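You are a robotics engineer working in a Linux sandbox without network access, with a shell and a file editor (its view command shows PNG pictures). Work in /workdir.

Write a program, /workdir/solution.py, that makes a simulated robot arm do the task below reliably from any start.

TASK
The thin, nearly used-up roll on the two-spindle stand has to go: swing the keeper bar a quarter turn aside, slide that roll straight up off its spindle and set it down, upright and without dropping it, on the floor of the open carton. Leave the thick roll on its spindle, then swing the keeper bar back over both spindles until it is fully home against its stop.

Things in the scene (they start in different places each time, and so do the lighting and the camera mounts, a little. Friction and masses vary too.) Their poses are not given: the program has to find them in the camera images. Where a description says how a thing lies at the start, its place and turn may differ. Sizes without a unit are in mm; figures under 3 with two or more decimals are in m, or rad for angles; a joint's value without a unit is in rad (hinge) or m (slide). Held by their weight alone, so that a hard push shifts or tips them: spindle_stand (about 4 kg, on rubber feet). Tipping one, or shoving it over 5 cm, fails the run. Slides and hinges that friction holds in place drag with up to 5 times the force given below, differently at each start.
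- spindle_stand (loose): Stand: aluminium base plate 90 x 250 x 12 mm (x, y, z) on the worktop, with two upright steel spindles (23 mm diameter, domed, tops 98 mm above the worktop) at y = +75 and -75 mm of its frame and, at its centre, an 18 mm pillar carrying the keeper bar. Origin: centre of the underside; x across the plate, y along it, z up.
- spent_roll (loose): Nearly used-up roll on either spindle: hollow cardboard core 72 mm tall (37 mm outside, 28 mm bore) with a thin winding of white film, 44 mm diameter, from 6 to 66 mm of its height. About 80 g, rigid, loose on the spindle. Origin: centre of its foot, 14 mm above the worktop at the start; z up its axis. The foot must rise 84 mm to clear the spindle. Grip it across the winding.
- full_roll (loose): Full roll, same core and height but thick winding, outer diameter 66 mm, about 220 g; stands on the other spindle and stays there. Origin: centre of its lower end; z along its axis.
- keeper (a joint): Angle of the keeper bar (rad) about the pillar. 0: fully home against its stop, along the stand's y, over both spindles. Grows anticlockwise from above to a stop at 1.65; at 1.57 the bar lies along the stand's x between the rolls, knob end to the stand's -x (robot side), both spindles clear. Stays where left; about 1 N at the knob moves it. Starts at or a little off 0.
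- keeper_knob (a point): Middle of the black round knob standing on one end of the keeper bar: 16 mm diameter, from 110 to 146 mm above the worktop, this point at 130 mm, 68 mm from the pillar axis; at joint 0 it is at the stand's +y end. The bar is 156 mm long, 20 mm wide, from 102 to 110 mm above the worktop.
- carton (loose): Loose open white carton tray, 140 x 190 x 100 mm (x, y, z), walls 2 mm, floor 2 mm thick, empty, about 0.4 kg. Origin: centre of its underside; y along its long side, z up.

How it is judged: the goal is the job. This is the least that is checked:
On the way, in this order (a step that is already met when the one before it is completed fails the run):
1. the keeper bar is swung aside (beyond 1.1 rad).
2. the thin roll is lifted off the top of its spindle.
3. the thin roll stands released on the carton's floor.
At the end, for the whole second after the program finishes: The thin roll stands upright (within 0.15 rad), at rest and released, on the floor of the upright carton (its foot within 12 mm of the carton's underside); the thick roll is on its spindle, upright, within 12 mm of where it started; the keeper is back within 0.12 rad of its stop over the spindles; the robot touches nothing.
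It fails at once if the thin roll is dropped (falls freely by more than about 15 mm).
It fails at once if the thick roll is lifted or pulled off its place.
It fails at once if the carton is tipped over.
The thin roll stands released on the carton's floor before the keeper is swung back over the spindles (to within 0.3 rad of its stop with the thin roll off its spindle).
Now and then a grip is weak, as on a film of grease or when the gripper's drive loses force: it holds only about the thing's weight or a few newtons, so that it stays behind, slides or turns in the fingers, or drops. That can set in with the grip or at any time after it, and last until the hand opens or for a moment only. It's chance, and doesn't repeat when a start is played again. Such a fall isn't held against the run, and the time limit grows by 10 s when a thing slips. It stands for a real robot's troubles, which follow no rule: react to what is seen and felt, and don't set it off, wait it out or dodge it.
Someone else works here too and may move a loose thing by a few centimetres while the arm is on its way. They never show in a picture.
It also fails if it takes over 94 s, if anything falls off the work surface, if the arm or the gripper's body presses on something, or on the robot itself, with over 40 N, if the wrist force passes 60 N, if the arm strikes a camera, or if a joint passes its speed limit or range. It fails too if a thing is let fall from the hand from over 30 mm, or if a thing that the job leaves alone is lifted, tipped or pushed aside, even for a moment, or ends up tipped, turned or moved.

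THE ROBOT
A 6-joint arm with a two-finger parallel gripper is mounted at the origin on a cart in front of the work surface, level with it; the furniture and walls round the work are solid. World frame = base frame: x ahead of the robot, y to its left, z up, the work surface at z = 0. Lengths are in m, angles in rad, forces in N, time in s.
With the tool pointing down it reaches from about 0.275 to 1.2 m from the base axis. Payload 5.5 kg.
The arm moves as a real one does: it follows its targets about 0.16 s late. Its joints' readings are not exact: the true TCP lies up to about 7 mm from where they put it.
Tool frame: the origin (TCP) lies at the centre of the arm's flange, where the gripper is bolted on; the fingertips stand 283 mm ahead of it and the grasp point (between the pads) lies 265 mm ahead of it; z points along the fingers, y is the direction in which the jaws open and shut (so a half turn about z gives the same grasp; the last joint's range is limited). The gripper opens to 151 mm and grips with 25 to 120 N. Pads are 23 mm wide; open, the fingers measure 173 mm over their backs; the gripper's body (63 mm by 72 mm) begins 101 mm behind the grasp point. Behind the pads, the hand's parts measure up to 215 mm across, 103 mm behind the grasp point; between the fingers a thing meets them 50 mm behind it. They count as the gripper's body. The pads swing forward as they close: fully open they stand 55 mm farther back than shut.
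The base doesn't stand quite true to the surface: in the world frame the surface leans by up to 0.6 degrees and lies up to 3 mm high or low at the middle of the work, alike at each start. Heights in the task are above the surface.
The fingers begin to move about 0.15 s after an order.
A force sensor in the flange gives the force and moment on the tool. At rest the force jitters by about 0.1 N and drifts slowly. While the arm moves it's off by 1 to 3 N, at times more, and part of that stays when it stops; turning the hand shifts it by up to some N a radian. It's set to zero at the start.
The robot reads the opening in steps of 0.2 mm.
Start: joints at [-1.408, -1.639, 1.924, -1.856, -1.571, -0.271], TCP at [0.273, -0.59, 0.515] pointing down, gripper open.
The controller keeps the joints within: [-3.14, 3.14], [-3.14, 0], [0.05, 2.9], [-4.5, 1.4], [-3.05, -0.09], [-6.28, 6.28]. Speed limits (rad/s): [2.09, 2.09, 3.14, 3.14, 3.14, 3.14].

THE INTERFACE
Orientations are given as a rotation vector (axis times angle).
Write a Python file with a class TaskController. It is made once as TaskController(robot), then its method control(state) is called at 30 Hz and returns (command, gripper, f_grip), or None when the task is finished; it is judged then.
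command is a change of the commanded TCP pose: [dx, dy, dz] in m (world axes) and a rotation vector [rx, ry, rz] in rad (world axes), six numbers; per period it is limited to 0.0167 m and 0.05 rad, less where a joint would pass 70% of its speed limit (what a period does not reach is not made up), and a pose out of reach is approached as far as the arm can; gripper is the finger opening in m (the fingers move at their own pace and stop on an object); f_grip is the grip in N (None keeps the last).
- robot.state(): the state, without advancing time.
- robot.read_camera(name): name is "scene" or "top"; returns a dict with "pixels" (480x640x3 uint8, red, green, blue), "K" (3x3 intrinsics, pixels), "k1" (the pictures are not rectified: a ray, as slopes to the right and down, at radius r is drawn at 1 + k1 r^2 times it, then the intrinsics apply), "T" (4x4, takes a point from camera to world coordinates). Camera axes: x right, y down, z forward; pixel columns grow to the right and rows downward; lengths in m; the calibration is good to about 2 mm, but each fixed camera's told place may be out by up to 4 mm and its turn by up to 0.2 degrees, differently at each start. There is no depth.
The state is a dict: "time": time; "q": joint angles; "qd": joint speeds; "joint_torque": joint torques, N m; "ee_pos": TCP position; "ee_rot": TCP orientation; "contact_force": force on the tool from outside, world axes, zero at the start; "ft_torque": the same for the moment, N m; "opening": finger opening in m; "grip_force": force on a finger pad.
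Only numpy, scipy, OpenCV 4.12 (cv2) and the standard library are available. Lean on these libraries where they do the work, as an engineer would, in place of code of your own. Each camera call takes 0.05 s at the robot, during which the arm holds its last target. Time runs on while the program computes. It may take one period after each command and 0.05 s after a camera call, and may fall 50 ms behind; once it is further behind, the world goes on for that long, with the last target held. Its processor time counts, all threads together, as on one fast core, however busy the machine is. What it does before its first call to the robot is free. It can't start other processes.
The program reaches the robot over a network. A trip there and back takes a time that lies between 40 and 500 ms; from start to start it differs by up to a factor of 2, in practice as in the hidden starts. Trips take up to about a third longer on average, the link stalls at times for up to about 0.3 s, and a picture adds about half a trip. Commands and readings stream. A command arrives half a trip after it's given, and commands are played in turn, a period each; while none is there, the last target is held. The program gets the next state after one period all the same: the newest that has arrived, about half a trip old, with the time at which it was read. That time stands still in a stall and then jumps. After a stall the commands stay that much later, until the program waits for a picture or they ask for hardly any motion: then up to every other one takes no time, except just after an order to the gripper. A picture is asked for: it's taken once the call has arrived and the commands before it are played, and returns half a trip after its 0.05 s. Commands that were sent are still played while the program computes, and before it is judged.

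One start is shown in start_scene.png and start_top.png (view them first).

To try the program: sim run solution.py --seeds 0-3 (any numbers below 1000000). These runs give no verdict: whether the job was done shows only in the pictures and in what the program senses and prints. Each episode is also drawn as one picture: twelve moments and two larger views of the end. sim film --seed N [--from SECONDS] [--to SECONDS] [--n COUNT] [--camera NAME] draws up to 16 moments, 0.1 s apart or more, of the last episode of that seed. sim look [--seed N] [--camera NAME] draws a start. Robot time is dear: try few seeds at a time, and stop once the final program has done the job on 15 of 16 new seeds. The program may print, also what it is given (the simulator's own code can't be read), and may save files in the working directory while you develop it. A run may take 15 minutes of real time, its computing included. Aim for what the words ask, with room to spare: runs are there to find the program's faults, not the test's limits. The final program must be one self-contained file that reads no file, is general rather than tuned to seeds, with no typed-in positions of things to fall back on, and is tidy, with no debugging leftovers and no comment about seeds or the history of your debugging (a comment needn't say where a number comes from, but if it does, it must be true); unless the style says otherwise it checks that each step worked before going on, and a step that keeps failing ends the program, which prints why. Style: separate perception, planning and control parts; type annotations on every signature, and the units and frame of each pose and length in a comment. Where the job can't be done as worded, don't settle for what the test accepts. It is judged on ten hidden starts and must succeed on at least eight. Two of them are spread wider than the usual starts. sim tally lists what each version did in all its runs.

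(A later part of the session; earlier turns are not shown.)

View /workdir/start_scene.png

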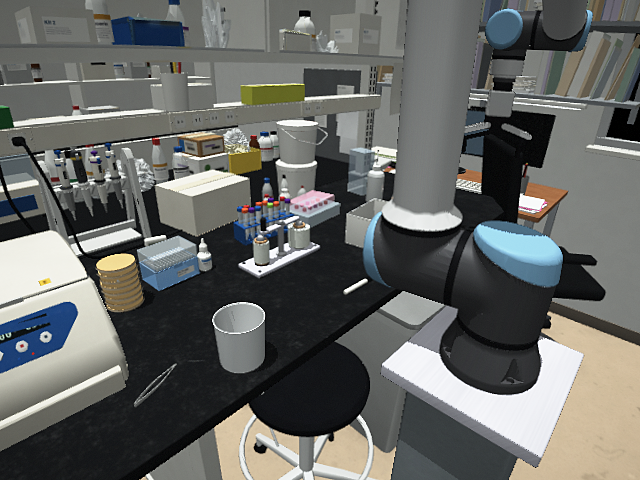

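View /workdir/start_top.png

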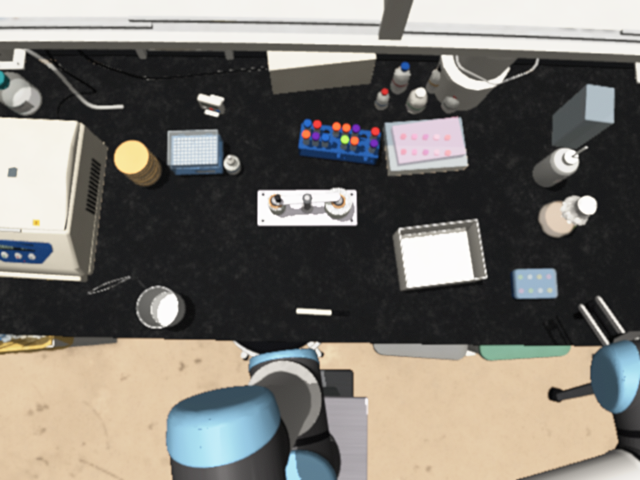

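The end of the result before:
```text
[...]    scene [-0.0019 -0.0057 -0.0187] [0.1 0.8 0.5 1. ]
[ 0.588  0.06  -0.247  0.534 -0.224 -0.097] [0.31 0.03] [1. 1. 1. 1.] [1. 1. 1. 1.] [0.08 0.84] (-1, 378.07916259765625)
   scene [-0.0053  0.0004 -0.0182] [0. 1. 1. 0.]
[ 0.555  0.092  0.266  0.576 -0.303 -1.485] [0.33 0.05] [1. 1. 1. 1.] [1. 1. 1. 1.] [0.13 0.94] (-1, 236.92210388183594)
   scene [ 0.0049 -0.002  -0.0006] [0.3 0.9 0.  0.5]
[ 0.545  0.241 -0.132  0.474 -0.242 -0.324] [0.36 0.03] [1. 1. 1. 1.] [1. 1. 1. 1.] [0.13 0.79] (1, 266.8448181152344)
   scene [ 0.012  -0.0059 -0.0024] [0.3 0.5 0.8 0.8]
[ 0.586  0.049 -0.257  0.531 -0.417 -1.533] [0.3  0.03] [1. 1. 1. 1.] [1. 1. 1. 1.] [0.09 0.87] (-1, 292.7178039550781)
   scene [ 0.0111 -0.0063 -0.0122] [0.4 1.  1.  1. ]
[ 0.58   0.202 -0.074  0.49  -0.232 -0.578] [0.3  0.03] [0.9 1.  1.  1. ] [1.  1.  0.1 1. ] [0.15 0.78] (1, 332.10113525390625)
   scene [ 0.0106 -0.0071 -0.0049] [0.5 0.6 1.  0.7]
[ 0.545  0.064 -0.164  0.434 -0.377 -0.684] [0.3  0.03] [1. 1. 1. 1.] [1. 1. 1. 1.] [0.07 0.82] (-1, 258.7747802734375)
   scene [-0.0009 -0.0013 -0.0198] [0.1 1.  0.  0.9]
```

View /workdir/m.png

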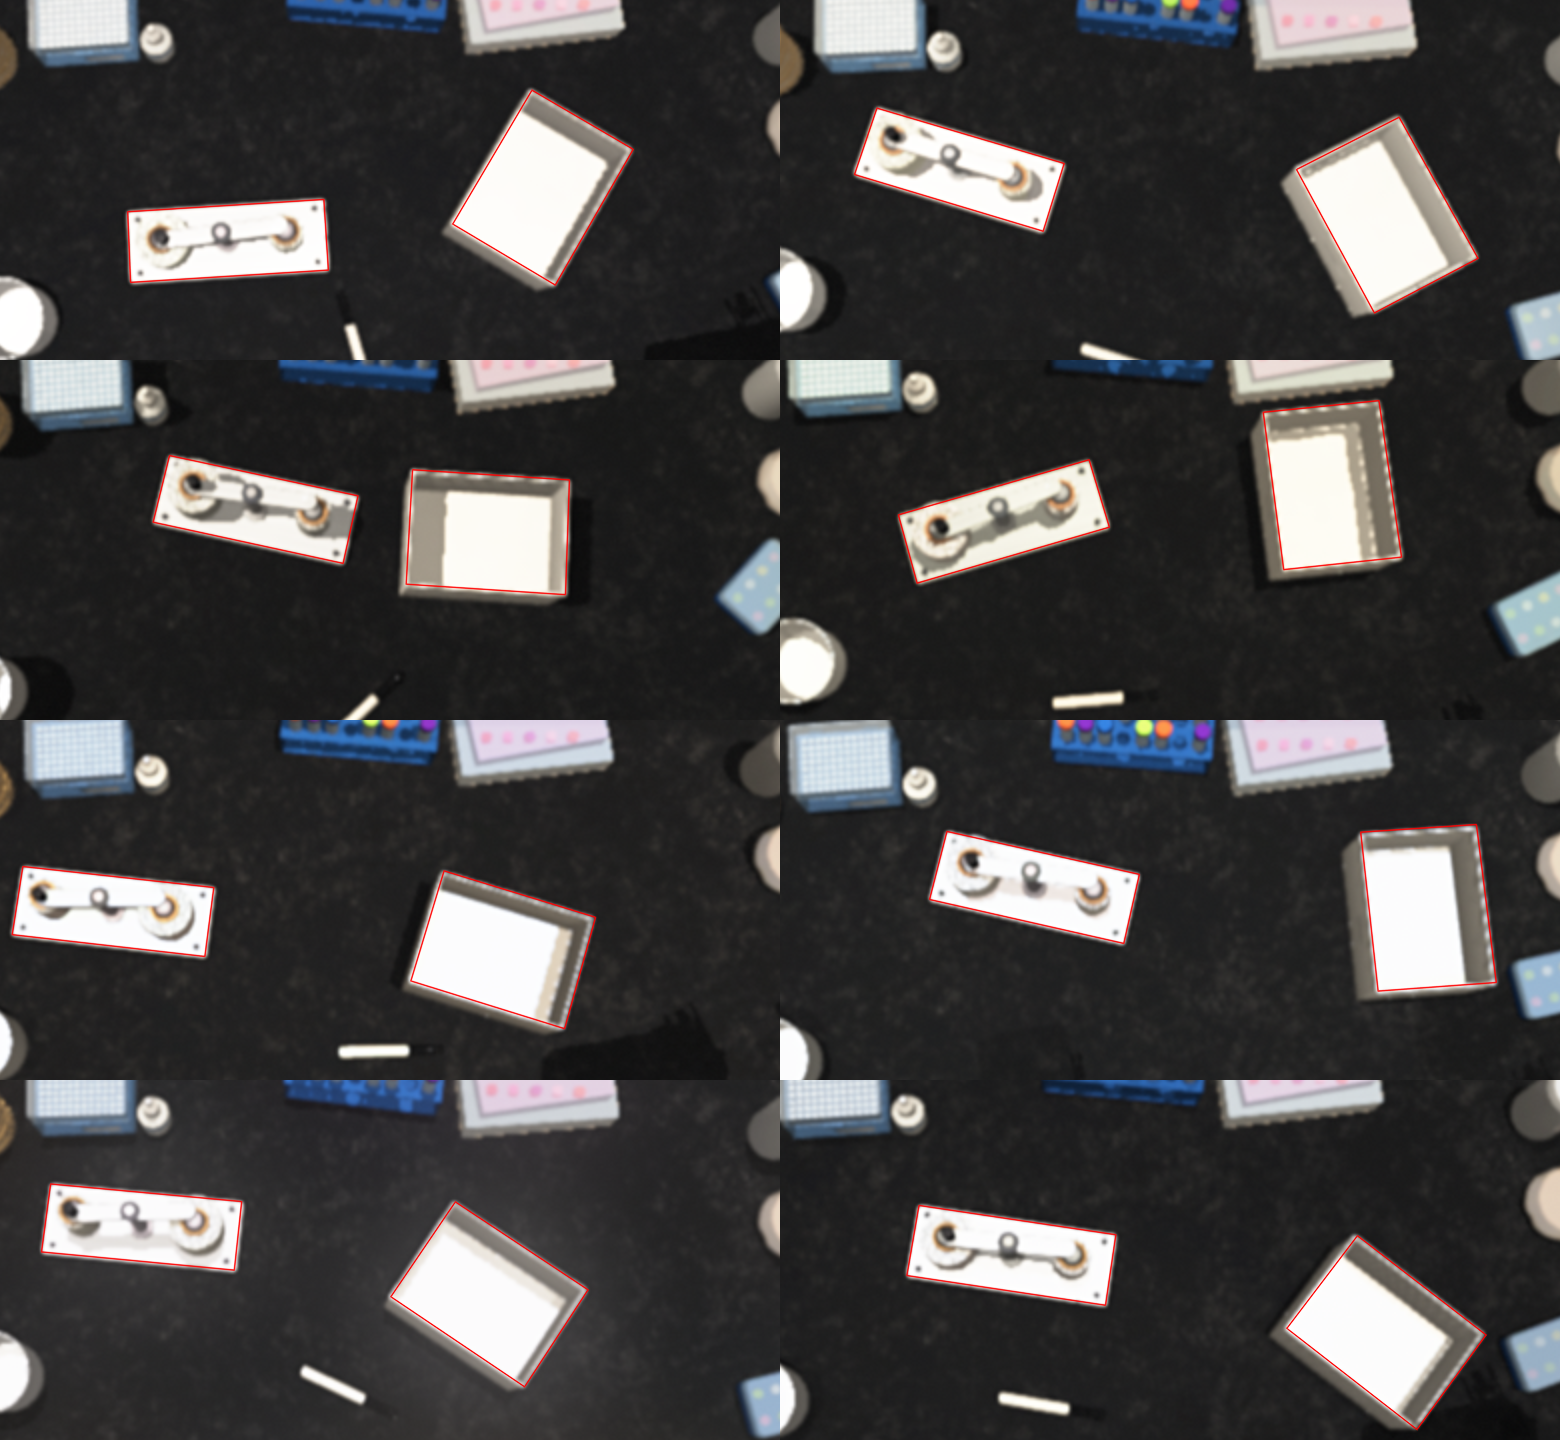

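```bash
cd /workdir; cat > exp_body.py <<'E'
import pickle,time
DT=1/30
def down(jaw):
    y=heading(jaw); z=-UP
    return Rotation.from_matrix(np.column_stack([np.cross(y,z),y,z]))
class TaskController:
    def __init__(s,robot):
        s.r=robot; s.g=s.run(); s.log=[]; s.pics=[]; s.w=0.151; s.f=25; s.tag=''
    def control(s,st):
        s.st=st
        try: c=next(s.g)
        except StopIteration:
            pickle.dump((s.log,s.pics),open(f'data/exp_{time.time_ns()}.pkl','wb')); return None
        R=Rotation.from_rotvec(st['ee_rot'])
        s.log.append((s.tag,st['time'],*s.p,*(st['ee_pos']+R.apply([0,0,.265])),*st['contact_force'],s.w,st['opening'],st['grip_force'],*st['ft_torque']))
        return c,s.w,s.f
    def go(s,p,R):
        d=np.r_[p-R.apply([0,0,.265])-(s.p-s.R.apply([0,0,.265])),(R*s.R.inv()).as_rotvec()]; s.p,s.R=p,R; return d
    def move(s,p,R=None,v=.25):
        R=s.R if R is None else R; p0,R0=s.p,s.R; rv=(R*R0.inv()).as_rotvec()
        n=int(max(np.linalg.norm(p-p0)/v,np.linalg.norm(rv)/.8,.4)/DT)
        for i in range(1,n+1):
            u=.5-.5*np.cos(np.pi*i/n); yield s.go(p0+u*(p-p0),Rotation.from_rotvec(rv*u)*R0)
    def wait(s,t):
        for i in range(int(t/DT)): yield np.zeros(6)
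    def snap(s):
        s.pics.append((s.tag,s.r.read_camera('top'),s.r.read_camera('scene')))
    def run(s):
        s.R=Rotation.from_rotvec(s.st['ee_rot']); s.p=s.st['ee_pos']+s.R.apply([0,0,.265])
        top=View(s.r.read_camera('top')); st=find_box(top,PLATE_SIZE,None); a,_=keeper_angle(top,st); print(st,a)
        k=st.world(on_keeper(a,KNOB_ARM,0,KNOB_TOP)); print(k)
        s.w=0.0; s.tag='go'
        yield from s.move(k+UP*.06,down(st.yaw+a+np.pi/2)); yield from s.wait(.6); s.snap()
        s.tag='z'; yield from s.move(k+UP*.032); yield from s.wait(.5); f0=s.st['contact_force']
        for i in range(100):
            if s.st['contact_force'][2]-f0[2]>3: break
            yield s.go(s.p-UP*.008*DT,s.R)
        yield from s.wait(.6); s.snap(); z=s.p[2]
        s.tag='up'; yield from s.move(s.p+UP*.01); s.w=.05; yield from s.wait(1)
        s.tag='dn'; yield from s.move(np.r_[k[:2],z-.018]); yield from s.wait(.6); s.snap()
        s.tag='close'; f0=s.st['contact_force']
        while s.w>.012 and np.linalg.norm(s.st['contact_force']-f0)<1.5:
            s.w-=.012*DT; yield np.zeros(6)
        yield from s.wait(.7); s.snap()
        s.tag='open'; s.w=.05; yield from s.wait(.7)
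        s.tag='turn'; yield from s.move(s.p,down(st.yaw+a)); yield from s.wait(.6)
        s.tag='close2'; f0=s.st['contact_force']
        while s.w>.012:
            s.w-=.02*DT; yield np.zeros(6)
            if np.linalg.norm(s.st['contact_force']-f0)>6: break
        yield from s.wait(.7); s.snap()
        s.tag='open2'; s.w=.05; yield from s.wait(.7)
        yield from s.move(s.p+UP*.06); s.w=.151; yield from s.wait(1.5); s.snap()
E
cat p0_head.py p1_perc.py exp_body.py > exp.py; sim run exp.py --seeds 0-1; cat > pl.py <<'E'
import pickle,glob,numpy as np,cv2,sys
np.set_printoptions(precision=1,suppress=True,linewidth=200)
f=sorted(glob.glob('data/exp*'))[int(sys.argv[1])]
log,pics=pickle.load(open(f,'rb'))
for i,l in enumerate(log):
    a=np.array(l[2:])
    if i%(6 if l[0] in('go','turn') else 3)==0: print(l[0],f'{l[1]:.2f}',a[:3]*1e3,(a[3:6]-a[:3])*1e3,a[6:9],a[9:11]*1e3,round(a[11],1),a[12:].round(2).tolist())
cv2.imwrite('m.png',np.vstack([np.hstack([pics[i][c]['pixels'][:,:,::-1] for i in (0,3,5)]) for c in (1,2)]))
E
python3 pl.py 0
```

View /workdir/m.png

```text
seed 0: ran (23.59 s, 0.31 s of it while the program computed)
  peaks (forces smoothed over 0.04 s; joint_speed as a share of its limit): {'wrist_N': 22.81, 'joint_speed': 0.59}
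  printed:
    Pose(x=np.float64(0.5756668502403448), y=np.float64(0.1699490279572665), yaw=np.float64(-0.2894525113591546)) 1.6653345369377348e-16
    [0.59507592 0.23512025 0.146     ]
seed 1: ran (22.92 s, 0.29 s of it while the program computed)
  peaks (forces smoothed over 0.04 s; joint_speed as a share of its limit): {'wrist_N': 17.97, 'joint_speed': 0.52}
  printed:
    Pose(x=np.float64(0.5545327911090328), y=np.float64(0.09154035015377973), yaw=np.float64(0.26625330690160043)) 0.13000000000000028
    [0.52828719 0.15427127 0.146     ]
seed 0 drawn, picture: /workdir/pics/film_10_0.png
seed 1 drawn, picture: /workdir/pics/film_10_1.png
2 run
go 0.00 [ 273.3 -589.6  250.2] [-0.1 -0.2  0. ] [0. 0. 0.] [  0.  150.8] 0.0 [0.01, 0.0, 0.0]
go 0.61 [ 276.7 -579.7  249.6] [-3.4 -9.9  0.6] [ 0.2 -0.3 -0.6] [  0.  150.8] 0.0 [-0.06, 0.02, 0.0]
go 0.81 [ 285.1 -555.2  248.2] [ -9.4 -27.3   1.6] [-0.4 -0.7  0.3] [  0.  129.6] 0.0 [-0.11, 0.04, 0.0]
go 1.01 [ 298.1 -517.3  245.9] [-15.3 -44.7   2.6] [-1.1 -1.7  0.3] [ 0.  93.2] 0.0 [-0.11, 0.04, -0.01]
go 1.21 [ 315.2 -467.3  242.9] [-20.5 -60.5   3.7] [-0.6 -1.  -1.1] [ 0.  59.2] 0.0 [-0.12, 0.03, -0.01]
go 1.41 [ 335.8 -407.4  239.4] [-24.9 -73.8   4.6] [-0.6 -0.9 -0.5] [ 0.  27.2] 0.0 [-0.08, 0.02, -0.02]
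go 1.61 [ 358.9 -339.8  235.4] [-28.2 -84.1   5.3] [-2.8  0.7 -1.3] [0. 0.] 0.0 [-0.07, 0.03, -0.03]
go 1.81 [ 383.7 -267.4  231. ] [-30.3 -91.1   5.7] [-3.4 -0.3  1. ] [ 0. -0.] 0.0 [-0.05, 0.03, -0.04]
go 2.01 [ 409.3 -192.9  226.6] [-31.2 -94.5   5.8] [-3.2 -1.5 -0.9] [0. 0.] 0.0 [-0.01, 0.01, -0.05]
go 2.21 [ 434.4 -119.5  222.3] [-30.9 -94.2   5.7] [-3.2  0.5 -0.5] [0. 0.] 0.0 [-0.0, 0.02, -0.04]
go 2.41 [458.3 -50.  218.1] [-29.5 -90.1   5.4] [-5.4 -1.   0.6] [ 0. -0.] 0.0 [0.03, 0.0, -0.07]
go 2.61 [479.8  12.8 214.4] [-26.9 -82.4   5. ] [-6.3  0.2  1.2] [0. 0.] 0.0 [0.06, -0.0, -0.05]
go 2.81 [498.1  66.3 211.2] [-23.4 -71.4   4.4] [-6.8 -0.2  1.4] [0. 0.] 0.0 [0.07, -0.0, -0.04]
go 3.01 [512.6 108.5 208.7] [-18.9 -57.4   3.5] [-8.3  1.3  0.3] [0. 0.] 0.0 [0.1, 0.0, -0.05]
go 3.21 [522.6 137.6 207. ] [-13.6 -41.    2.5] [-6.3  0.9 -1.8] [0. 0.] 0.0 [0.11, -0.02, -0.04]
go 3.41 [527.6 152.4 206.1] [ -7.7 -23.    1.4] [-7.   1.5  0.4] [0. 0.] 0.0 [0.13, -0.02, -0.04]
go 3.61 [528.3 154.3 206. ] [-2.  -6.   0.4] [-8.   2.1 -0.8] [0. 0.] 0.0 [0.14, -0.02, -0.04]
go 3.81 [528.3 154.3 206. ] [-0.2 -0.6  0. ] [-8.7  2.1 -0.7] [0. 0.] 0.0 [0.05, 0.01, -0.05]
go 4.01 [528.3 154.3 206. ] [-0. -0. -0.] [-8.6  2.1 -0.1] [0. 0.] 0.0 [0.02, 0.02, -0.05]
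z 4.50 [528.3 154.3 201.9] [-0.  -0.   4.1] [-8.4  2.   0.3] [0. 0.] 0.0 [0.03, 0.01, -0.04]
z 4.60 [528.3 154.3 192. ] [ 0.   0.  13.9] [-8.3  1.6  0.3] [ 0. -0.] 0.0 [0.02, 0.03, -0.04]
z 4.70 [528.3 154.3 182.1] [ 0.2  0.  21.4] [-8.4  1.1  0.7] [0. 0.] 0.0 [0.02, 0.02, -0.04]
z 4.80 [528.3 154.3 178. ] [ 0.3 -0.  18.5] [-7.6  2.1  1.2] [0. 0.] 0.0 [0.03, 0.02, -0.04]
z 4.90 [528.3 154.3 178. ] [0.1 0.  9.4] [-8.5  2.  -0. ] [0. 0.] 0.0 [0.02, 0.03, -0.05]
z 5.00 [528.3 154.3 178. ] [-0.2  0.   3.1] [-8.8  1.  -0.1] [ 0. -0.] 0.0 [0.01, 0.04, -0.04]
z 5.10 [528.3 154.3 178. ] [-0.1  0.   0.8] [-8.   2.3 -0.2] [0. 0.] 0.0 [0.02, 0.02, -0.05]
z 5.20 [528.3 154.3 178. ] [-0.1  0.   0.2] [-8.   2.2  0.7] [ 0. -0.] 0.0 [0.02, 0.04, -0.05]
z 5.30 [528.3 154.3 178. ] [-0.   0.   0.1] [-7.9  2.   0.8] [0. 0.] 0.0 [0.02, 0.04, -0.06]
z 5.40 [528.3 154.3 177.2] [-0.   0.   0.8] [-8.1  1.9  1. ] [ 0. -0.] 0.0 [0.03, 0.05, -0.06]
z 5.50 [528.3 154.3 176.4] [ 0.  -0.   1.6] [-8.   1.9  1. ] [0. 0.] 0.0 [0.03, 0.04, -0.05]
z 5.60 [528.3 154.3 175.6] [0.  0.  1.9] [-8.7  2.3  0.7] [0. 0.] 0.0 [0.01, 0.03, -0.04]
z 5.70 [528.3 154.3 174.8] [0. 0. 2.] [-8.4  1.7  0.5] [ 0. -0.] 0.0 [0.02, 0.04, -0.04]
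z 5.80 [528.3 154.3 174. ] [ 0. -0.  2.] [-8.1  1.4  0.7] [0. 0.] 0.0 [0.01, 0.03, -0.03]
z 5.90 [528.3 154.3 173.2] [ 0. -0.  2.] [-8.5  1.9  0.5] [0. 0.] 0.0 [0.02, 0.03, -0.04]
z 6.00 [528.3 154.3 172.4] [-0. -0.  2.] [-9.5  1.2  0.7] [0. 0.] 0.0 [0.01, 0.03, -0.04]
z 6.10 [528.3 154.3 171.6] [ 0.  -0.   2.1] [-8.4  1.9  0.7] [0. 0.] 0.0 [0.01, 0.02, -0.04]
z 6.20 [528.3 154.3 170.8] [-0. -0.  2.] [-9.3  2.   3.1] [0. 0.] 1.5 [-0.05, 0.19, -0.05]
z 6.30 [528.3 154.3 170.8] [0.4 0.  1.8] [-10.1   2.7   9.9] [ 0. -0.] 5.0 [0.32, 0.55, -0.06]
z 6.40 [528.3 154.3 170.8] [0.9 0.1 1.5] [-11.    3.8  16. ] [ 0. -0.] 7.7 [0.79, 0.77, -0.06]
z 6.50 [528.3 154.3 170.8] [1.1 0.2 1.5] [-10.7   4.2  17.3] [0. 0.] 8.5 [0.97, 0.87, -0.06]
z 6.60 [528.3 154.3 170.8] [1.1 0.2 1.4] [-10.4   4.7  17.5] [0. 0.] 8.7 [1.01, 0.9, -0.06]
z 6.70 [528.3 154.3 170.8] [1.2 0.2 1.5] [-10.6   4.5  17.7] [0. 0.] 8.8 [1.04, 0.9, -0.07]
z 6.80 [528.3 154.3 170.8] [1.2 0.2 1.5] [-10.7   4.6  17.4] [0. 0.] 8.8 [1.04, 0.91, -0.07]
up 7.20 [528.3 154.3 172.3] [ 1.2  0.2 -0. ] [-10.7   4.3  17.9] [0. 0.] 8.8 [1.04, 0.9, -0.06]
up 7.30 [528.3 154.3 175.8] [ 1.2  0.2 -3.5] [-10.3   4.4  16.4] [0. 0.] 8.3 [1.03, 0.73, -0.07]
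up 7.40 [528.3 154.3 179.3] [ 0.8  0.2 -6.6] [-7.7  3.2  4.4] [ 0. -0.] 2.1 [0.68, -0.06, -0.05]
up 7.50 [528.3 154.3 180.8] [-0.   0.  -6.4] [-8.5  2.   0.2] [ 0. -0.] 0.0 [0.02, 0.04, -0.05]
up 7.60 [528.3 154.3 180.8] [-0.   0.  -3.4] [-7.9  1.9 -0.3] [50.  0.] 0.0 [0.03, 0.02, -0.04]
up 7.70 [528.3 154.3 180.8] [ 0.1  0.  -1.1] [-7.7  1.4  0.2] [50.  0.] 0.0 [0.02, 0.02, -0.05]
up 7.80 [528.3 154.3 180.8] [ 0.1  0.  -0.3] [-8.   1.5  0.8] [50.   6.4] 0.0 [0.02, 0.02, -0.05]
up 7.90 [528.3 154.3 180.8] [ 0.   0.  -0.1] [-7.8  1.5  0. ] [50.  22.4] 0.0 [0.01, 0.01, -0.04]
up 8.00 [528.3 154.3 180.8] [ 0. -0. -0.] [-7.7  1.6  0.4] [50.  38.4] 0.0 [0.02, 0.02, -0.03]
up 8.10 [528.3 154.3 180.8] [0. 0. 0.] [-7.7  1.3  0.4] [50.  49.8] 0.0 [0.03, 0.02, -0.04]
up 8.20 [528.3 154.3 180.8] [-0.  0.  0.] [-7.5  1.6  0. ] [50. 50.] 0.0 [0.02, 0.02, -0.03]
up 8.30 [528.3 154.3 180.8] [-0.  0. -0.] [-7.7  1.3  0.3] [50. 50.] 0.0 [0.02, 0.02, -0.03]
up 8.40 [528.3 154.3 180.8] [-0.  0. -0.] [-7.5  1.4  0.3] [50. 50.] 0.0 [0.02, 0.02, -0.03]
up 8.50 [528.3 154.3 180.8] [-0.  0. -0.] [-7.3  1.5  0.4] [50. 50.] 0.0 [0.01, 0.03, -0.03]
dn 8.60 [528.3 154.3 176.7] [ 0.  -0.   4.1] [-7.9  1.7  0.1] [50. 50.] 0.0 [0.02, 0.03, -0.04]
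dn 8.70 [528.3 154.3 166.8] [ 0.   0.  13.9] [-8.   1.5  0.6] [50. 50.] 0.0 [0.01, 0.03, -0.04]
dn 8.80 [528.3 154.3 156.9] [ 0.2  0.  21.4] [-8.3  1.5  1. ] [50. 50.] 0.0 [0.02, 0.02, -0.05]
dn 8.90 [528.3 154.3 152.8] [ 0.3  0.  18.5] [-8.5  1.1  0.6] [50. 50.] 0.0 [0.02, 0.02, -0.03]
dn 9.00 [528.3 154.3 152.8] [ 0.1 -0.   9.4] [-8.1  1.2 -0.2] [50. 50.] 0.0 [0.02, 0.03, -0.04]
dn 9.10 [528.3 154.3 152.8] [-0.2 -0.   3.1] [-8.5  1.2 -0.5] [50. 50.] 0.0 [0.01, 0.04, -0.03]
dn 9.20 [528.3 154.3 152.8] [-0.2  0.   0.8] [-7.9  1.8  0.5] [50. 50.] 0.0 [0.03, 0.03, -0.04]
dn 9.30 [528.3 154.3 152.8] [-0.1 -0.   0.2] [-8.1  2.2  0.5] [50. 50.] 0.0 [0.01, 0.02, -0.05]
dn 9.40 [528.3 154.3 152.8] [-0.  -0.   0.1] [-8.2  2.   0.2] [50. 50.] 0.0 [0.02, 0.03, -0.05]
dn 9.50 [528.3 154.3 152.8] [-0. -0.  0.] [-8.2  2.1  0.4] [50. 50.] 0.0 [0.02, 0.03, -0.05]
close 9.89 [528.3 154.3 152.8] [ 0. -0.  0.] [-7.8  1.9  0.7] [48.8 50. ] 0.0 [0.02, 0.03, -0.04]
close 9.99 [528.3 154.3 152.8] [-0.  0.  0.] [-8.6  1.9  0.5] [47.6 50. ] 0.0 [0.02, 0.03, -0.05]
close 10.09 [528.3 154.3 152.8] [ 0. -0.  0.] [-8.1  2.1  0.6] [46.4 49.4] 0.0 [0.03, 0.04, -0.05]
close 10.19 [528.3 154.3 152.8] [-0.  0. -0.] [-8.2  2.2  0.3] [45.2 48.2] 0.0 [0.03, 0.02, -0.04]
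close 10.29 [528.3 154.3 152.8] [-0.  0. -0.] [-7.9  2.   0.4] [44. 47.] 0.0 [0.01, 0.03, -0.05]
close 10.39 [528.3 154.3 152.8] [-0.  0. -0.] [-8.3  2.   0.3] [42.8 45.8] 0.0 [0.02, 0.03, -0.05]
close 10.49 [528.3 154.3 152.8] [0. 0. 0.] [-8.5  2.   0.4] [41.6 44.6] 0.0 [0.02, 0.03, -0.04]
close 10.59 [528.3 154.3 152.8] [-0.  0. -0.] [-8.4  2.   0.4] [40.4 43.4] 0.0 [0.03, 0.02, -0.05]
close 10.69 [528.3 154.3 152.8] [0. 0. 0.] [-8.1  1.9  0.5] [39.2 42.2] 0.0 [0.02, 0.03, -0.05]
close 10.79 [528.3 154.3 152.8] [0. 0. 0.] [-8.   1.8  0.8] [38. 41.] 0.0 [0.02, 0.03, -0.05]
close 10.89 [528.3 154.3 152.8] [-0.  0. -0.] [-8.2  2.2  0.5] [36.8 39.8] 0.0 [0.01, 0.03, -0.05]
close 10.99 [528.3 154.3 152.8] [0. 0. 0.] [-7.8  1.9  0.3] [35.6 38.6] 0.0 [0.01, 0.02, -0.04]
close 11.09 [528.3 154.3 152.8] [-0.  0.  0.] [-8.1  1.8  0.4] [34.4 37.4] 0.0 [0.02, 0.03, -0.05]
close 11.19 [528.3 154.3 152.8] [0. 0. 0.] [-8.1  2.1  0.5] [33.2 36.2] 0.0 [0.02, 0.03, -0.04]
close 11.29 [528.3 154.3 152.8] [-0.  0. -0.] [-7.6  1.7  0.6] [32. 35.] 0.0 [0.02, 0.02, -0.05]
close 11.39 [528.3 154.3 152.8] [0. 0. 0.] [-7.8  2.   0.5] [30.8 33.8] 0.0 [0.02, 0.02, -0.05]
close 11.49 [528.3 154.3 152.8] [-0.  0. -0.] [-8.1  1.9  0.4] [29.6 32.6] 0.0 [0.02, 0.02, -0.05]
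close 11.59 [528.3 154.3 152.8] [ 0.1 -0.1  0.1] [-7.6 -1.4  1. ] [29.2 31.4] 1.6 [-1.2, -0.25, -0.06]
close 11.69 [528.3 154.3 152.8] [ 0.2 -0.4  0.2] [-6.9 -5.   0.7] [29.2 30.2] 3.3 [-2.52, -0.56, -0.07]
close 11.79 [528.3 154.3 152.8] [ 0.4 -0.7  0.3] [-6.2 -6.8  0.1] [29.2 29.4] 4.3 [-3.24, -0.77, -0.08]
close 11.89 [528.3 154.3 152.8] [ 0.4 -0.7  0.3] [-6.  -6.7  0.3] [29.2 29.4] 4.2 [-3.18, -0.76, -0.07]
close 11.99 [528.3 154.3 152.8] [ 0.4 -0.7  0.3] [-6.  -7.   0.6] [29.2 29.4] 4.2 [-3.17, -0.77, -0.08]
close 12.09 [528.3 154.3 152.8] [ 0.4 -0.7  0.3] [-6.1 -6.7  0.4] [29.2 29.4] 4.2 [-3.17, -0.76, -0.07]
close 12.19 [528.3 154.3 152.8] [ 0.4 -0.7  0.2] [-6.3 -6.6  0.4] [29.2 29.4] 4.2 [-3.17, -0.76, -0.07]
open 12.59 [528.3 154.3 152.8] [ 0.4 -0.7  0.2] [-6.2 -6.1  0.4] [50.  29.4] 4.2 [-3.17, -0.75, -0.08]
open 12.69 [528.3 154.3 152.8] [ 0.4 -0.7  0.3] [-6.4 -6.3  0.8] [50.  29.4] 4.2 [-3.17, -0.76, -0.07]
open 12.79 [528.3 154.3 152.8] [ 0.3 -0.6  0.2] [-8.2  1.3  0.1] [50.  30.8] 0.1 [-0.07, -0.03, -0.05]
open 12.89 [528.3 154.3 152.8] [ 0. -0.  0.] [-7.6  1.5 -0. ] [50.  46.2] 0.0 [0.03, 0.02, -0.04]
open 12.99 [528.3 154.3 152.8] [ 0. -0.  0.] [-7.6  1.7  0.2] [50. 50.] 0.0 [0.02, 0.02, -0.03]
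open 13.09 [528.3 154.3 152.8] [ 0. -0.  0.] [-7.5  1.7 -0.2] [50. 50.] 0.0 [0.02, 0.02, -0.05]
open 13.19 [528.3 154.3 152.8] [-0.  0. -0.] [-7.8  1.6 -0.2] [50. 50.] 0.0 [0.01, 0.02, -0.04]
turn 13.39 [528.3 154.3 152.8] [-0.  0.  0.] [-7.8  1.7  0. ] [50. 50.] 0.0 [0.01, 0.02, -0.03]
turn 13.59 [528.3 154.3 152.8] [-0. -0.  0.] [-7.9  1.   0.1] [50. 50.] 0.0 [0.02, 0.01, -0.03]
turn 13.79 [528.3 154.3 152.8] [-0.  0. -0.] [-7.8  2.3 -0.3] [50. 50.] 0.0 [0.02, 0.02, -0.04]
turn 13.99 [528.3 154.3 152.8] [-0.  0.  0.] [-7.7  2.5  0.4] [50. 50.] 0.0 [0.03, 0.02, -0.01]
turn 14.19 [528.3 154.3 152.8] [-0.  0.  0.] [-8.   3.9  1.5] [50. 50.] 0.0 [0.03, 0.02, -0.01]
turn 14.39 [528.3 154.3 152.8] [-0.  0.  0.] [-9.3  5.1  0.8] [50. 50.] 0.0 [0.05, 0.02, 0.02]
turn 14.59 [528.3 154.3 152.8] [-0. -0. -0.] [-8.8  7.8 -0.2] [50. 50.] 0.0 [0.06, 0.03, 0.03]
turn 14.79 [528.3 154.3 152.8] [-0.  0. -0.] [-7.4  7.7  0.4] [50. 50.] 0.0 [0.06, 0.03, 0.05]
turn 14.99 [528.3 154.3 152.8] [0. 0. 0.] [-7.3  8.8  0.6] [50. 50.] 0.0 [0.06, 0.02, 0.07]
turn 15.19 [528.3 154.3 152.8] [-0.  0.  0.] [-7.   9.5 -0.4] [50. 50.] 0.0 [0.06, 0.02, 0.08]
turn 15.39 [528.3 154.3 152.8] [ 0. -0. -0.] [-6.7  9.5  0.3] [50. 50.] 0.0 [0.06, 0.01, 0.09]
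turn 15.59 [528.3 154.3 152.8] [0. 0. 0.] [-6.6  9.4  0. ] [50. 50.] 0.0 [0.07, 0.01, 0.09]
close2 15.79 [528.3 154.3 152.8] [-0.  0. -0.] [-6.5  9.4  0.1] [49.3 50. ] 0.0 [0.06, 0.01, 0.09]
close2 15.89 [528.3 154.3 152.8] [-0. -0.  0.] [-6.9  9.6 -0.3] [47.3 50. ] 0.0 [0.05, 0.01, 0.1]
close2 15.99 [528.3 154.3 152.8] [0. 0. 0.] [-6.6  9.3 -0. ] [45.3 50. ] 0.0 [0.07, 0.02, 0.1]
close2 16.09 [528.3 154.3 152.8] [-0.  0.  0.] [-7.   9.4 -0.1] [43.3 48.2] 0.0 [0.06, 0.01, 0.1]
close2 16.19 [528.3 154.3 152.8] [-0.  0.  0.] [-6.6  9.4  0.2] [41.3 46.2] 0.0 [0.06, 0.01, 0.1]
close2 16.29 [528.3 154.3 152.8] [0. 0. 0.] [-6.8  9.6  0.2] [39.3 44.2] 0.0 [0.06, 0.01, 0.09]
close2 16.39 [528.3 154.3 152.8] [-0. -0. -0.] [-7.1  9.6 -0. ] [37.3 42.2] 0.0 [0.06, 0.01, 0.1]
close2 16.49 [528.3 154.3 152.8] [-0.  0.  0.] [-7.2  9.7  0.4] [35.3 40.2] 0.0 [0.06, 0.01, 0.1]
close2 16.59 [528.3 154.3 152.8] [-0.  0.  0.] [-6.9  9.4  0. ] [33.3 38.2] 0.0 [0.06, 0.01, 0.11]
close2 16.69 [528.3 154.3 152.8] [0. 0. 0.] [-6.9  9.4  0.4] [31.3 36.2] 0.0 [0.06, 0.02, 0.1]
close2 16.79 [528.3 154.3 152.8] [ 0. -0.  0.] [-7.1  9.6  0.2] [29.3 34.2] 0.0 [0.06, 0.02, 0.1]
close2 16.89 [528.3 154.3 152.8] [-0.  0. -0.] [-6.8  9.6  0.1] [27.3 32.2] 0.0 [0.06, 0.02, 0.11]
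close2 16.99 [528.3 154.3 152.8] [-0.  0.  0.] [-6.9  9.4 -0.1] [25.3 30.2] 0.0 [0.06, 0.01, 0.11]
close2 17.09 [528.3 154.3 152.8] [-0.  0. -0.] [-7.1  9.3  0.1] [23.3 28.2] 0.0 [0.06, 0.01, 0.1]
close2 17.19 [528.3 154.3 152.8] [0. 0. 0.] [-7.1  9.7 -0. ] [21.3 26.2] 0.0 [0.07, 0.01, 0.1]
close2 17.29 [528.3 154.3 152.8] [ 0. -0.  0.] [-7.   9.3 -0.1] [19.3 24.2] 0.0 [0.06, 0.01, 0.1]
close2 17.39 [528.3 154.3 152.8] [0.1 0.  0.1] [-6.3 10.1  0.4] [17.3 22.2] 0.4 [0.4, -0.16, 0.1]
close2 17.49 [528.3 154.3 152.8] [0.1 0.1 0.1] [-6.1 10.1  0.6] [15.3 20.2] 0.4 [0.37, -0.16, 0.11]
close2 17.59 [528.3 154.3 152.8] [0.1 0.1 0.1] [-6.3 10.4  0.7] [13.3 18.2] 0.4 [0.35, -0.15, 0.1]
close2 17.69 [528.3 154.3 152.8] [0.1 0.1 0.1] [-6.4 10.6  0.2] [12.  16.2] 0.4 [0.35, -0.15, 0.11]
close2 17.79 [528.3 154.3 152.8] [0.2 0.1 0.2] [-8.  11.6  5. ] [12.  14.6] 15.6 [0.67, 0.47, 0.11]
close2 17.89 [528.3 154.3 152.8] [0.3 0.1 0.3] [-8.2 11.7  5.6] [12.  13.8] 24.9 [0.73, 0.48, 0.12]
close2 17.99 [528.3 154.3 152.8] [0.3 0.1 0.3] [-8.  11.8  5.1] [12.  13.8] 24.9 [0.73, 0.46, 0.1]
close2 18.09 [528.3 154.3 152.8] [0.3 0.1 0.4] [-7.8 11.4  5.5] [12.  13.8] 24.9 [0.73, 0.44, 0.11]
close2 18.19 [528.3 154.3 152.8] [0.3 0.1 0.4] [-8.1 11.6  5.5] [12.  13.8] 24.9 [0.73, 0.45, 0.11]
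close2 18.29 [528.3 154.3 152.8] [0.3 0.1 0.3] [-8.  11.6  5.2] [12.  13.8] 24.9 [0.73, 0.44, 0.11]
open2 18.39 [528.3 154.3 152.8] [0.2 0.1 0.3] [-7.7 11.6  4.9] [50.  13.8] 24.9 [0.73, 0.44, 0.1]
open2 18.78 [528.3 154.3 152.8] [0.3 0.1 0.3] [-8.2 11.7  5.3] [50.  13.8] 24.9 [0.73, 0.44, 0.11]
open2 18.88 [528.3 154.3 152.8] [0.3 0.1 0.3] [-7.9 11.7  5.2] [50.  13.8] 24.9 [0.73, 0.44, 0.1]
open2 18.98 [528.3 154.3 152.8] [0.  0.  0.1] [-6.7  9.5  0.3] [50.  25.6] 0.0 [0.06, 0.03, 0.09]
open2 19.08 [528.3 154.3 152.8] [-0.  0. -0.] [-6.7  9.5  0.7] [50.  41.6] 0.0 [0.06, 0.02, 0.09]
open2 19.18 [528.3 154.3 152.8] [-0.  0.  0.] [-6.8  9.2  0.5] [50. 50.] 0.0 [0.07, 0.0, 0.09]
open2 19.28 [528.3 154.3 152.8] [-0.  0.  0.] [-6.8  9.5  0.3] [50. 50.] 0.0 [0.07, 0.02, 0.09]
open2 19.38 [528.3 154.3 153.8] [-0.  0. -1.] [-6.7  9.4  0.5] [50. 50.] 0.0 [0.06, 0.01, 0.09]
open2 19.48 [528.3 154.3 167.8] [ -0.   0. -15.] [-6.4  9.   0.2] [50. 50.] 0.0 [0.07, 0.02, 0.09]
open2 19.58 [528.3 154.3 190.6] [ -0.2   0.  -36.8] [-6.6  9.2 -1.4] [50. 50.] 0.0 [0.06, 0.01, 0.09]
open2 19.68 [528.3 154.3 208.8] [ -0.5  -0.  -46.6] [-8.2  9.  -2.2] [50. 50.] 0.0 [0.05, 0.03, 0.11]
open2 19.78 [528.3 154.3 212.8] [ -0.1  -0.  -33.2] [-5.9  8.2  0.3] [151.  50.] 0.0 [0.06, 0.01, 0.1]
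open2 19.88 [528.3 154.3 212.8] [  0.4  -0.  -14.7] [-6.6  9.8  1.6] [151.  50.] 0.0 [0.05, 0.01, 0.1]
open2 19.98 [528.3 154.3 212.8] [ 0.6 -0.  -4.3] [-7.2 10.1  1.1] [151.  50.] 0.0 [0.07, 0.01, 0.1]
open2 20.08 [528.3 154.3 212.8] [ 0.3  0.  -1.1] [-7.4  9.7  0.2] [151.   61.6] 0.0 [0.04, 0.03, 0.1]
open2 20.18 [528.3 154.3 212.8] [ 0.1  0.  -0.3] [-6.7  9.6 -0.2] [151.   77.6] 0.0 [0.06, 0.02, 0.09]
open2 20.28 [528.3 154.3 212.8] [ 0.  -0.  -0.1] [-7.1  9.8 -0.2] [151.   93.6] 0.0 [0.05, 0.02, 0.1]
open2 20.38 [528.3 154.3 212.8] [ 0.  0. -0.] [-6.4  9.9  0.1] [151.  109.6] 0.0 [0.04, 0.04, 0.09]
open2 20.48 [528.3 154.3 212.8] [-0.  0. -0.] [-6.8  9.8 -0.5] [151.  125.4] 0.0 [0.04, 0.03, 0.09]
open2 20.58 [528.3 154.3 212.8] [-0.  0. -0.] [-7.   9.8 -0.6] [151.  139.6] 0.0 [0.05, 0.01, 0.09]
open2 20.68 [528.3 154.3 212.8] [-0.  0.  0.] [-6.7  9.8  0.1] [151. 150.] 0.0 [0.04, 0.03, 0.1]
open2 20.78 [528.3 154.3 212.8] [0. 0. 0.] [-6.7  9.4 -0.6] [151.  150.8] 0.0 [0.05, 0.02, 0.09]
open2 20.88 [528.3 154.3 212.8] [0. 0. 0.] [-6.8  9.7 -0.5] [151.  150.8] 0.0 [0.06, 0.02, 0.11]
open2 20.98 [528.3 154.3 212.8] [-0. -0. -0.] [-6.9  9.7 -0.3] [151.  150.8] 0.0 [0.05, 0.01, 0.09]
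open2 21.08 [528.3 154.3 212.8] [-0. -0. -0.] [-6.9  9.8 -0.5] [151.  150.8] 0.0 [0.05, 0.0, 0.1]
open2 21.18 [528.3 154.3 212.8] [-0.  0. -0.] [-6.8  9.3 -0.5] [151.  150.8] 0.0 [0.05, 0.01, 0.11]
```

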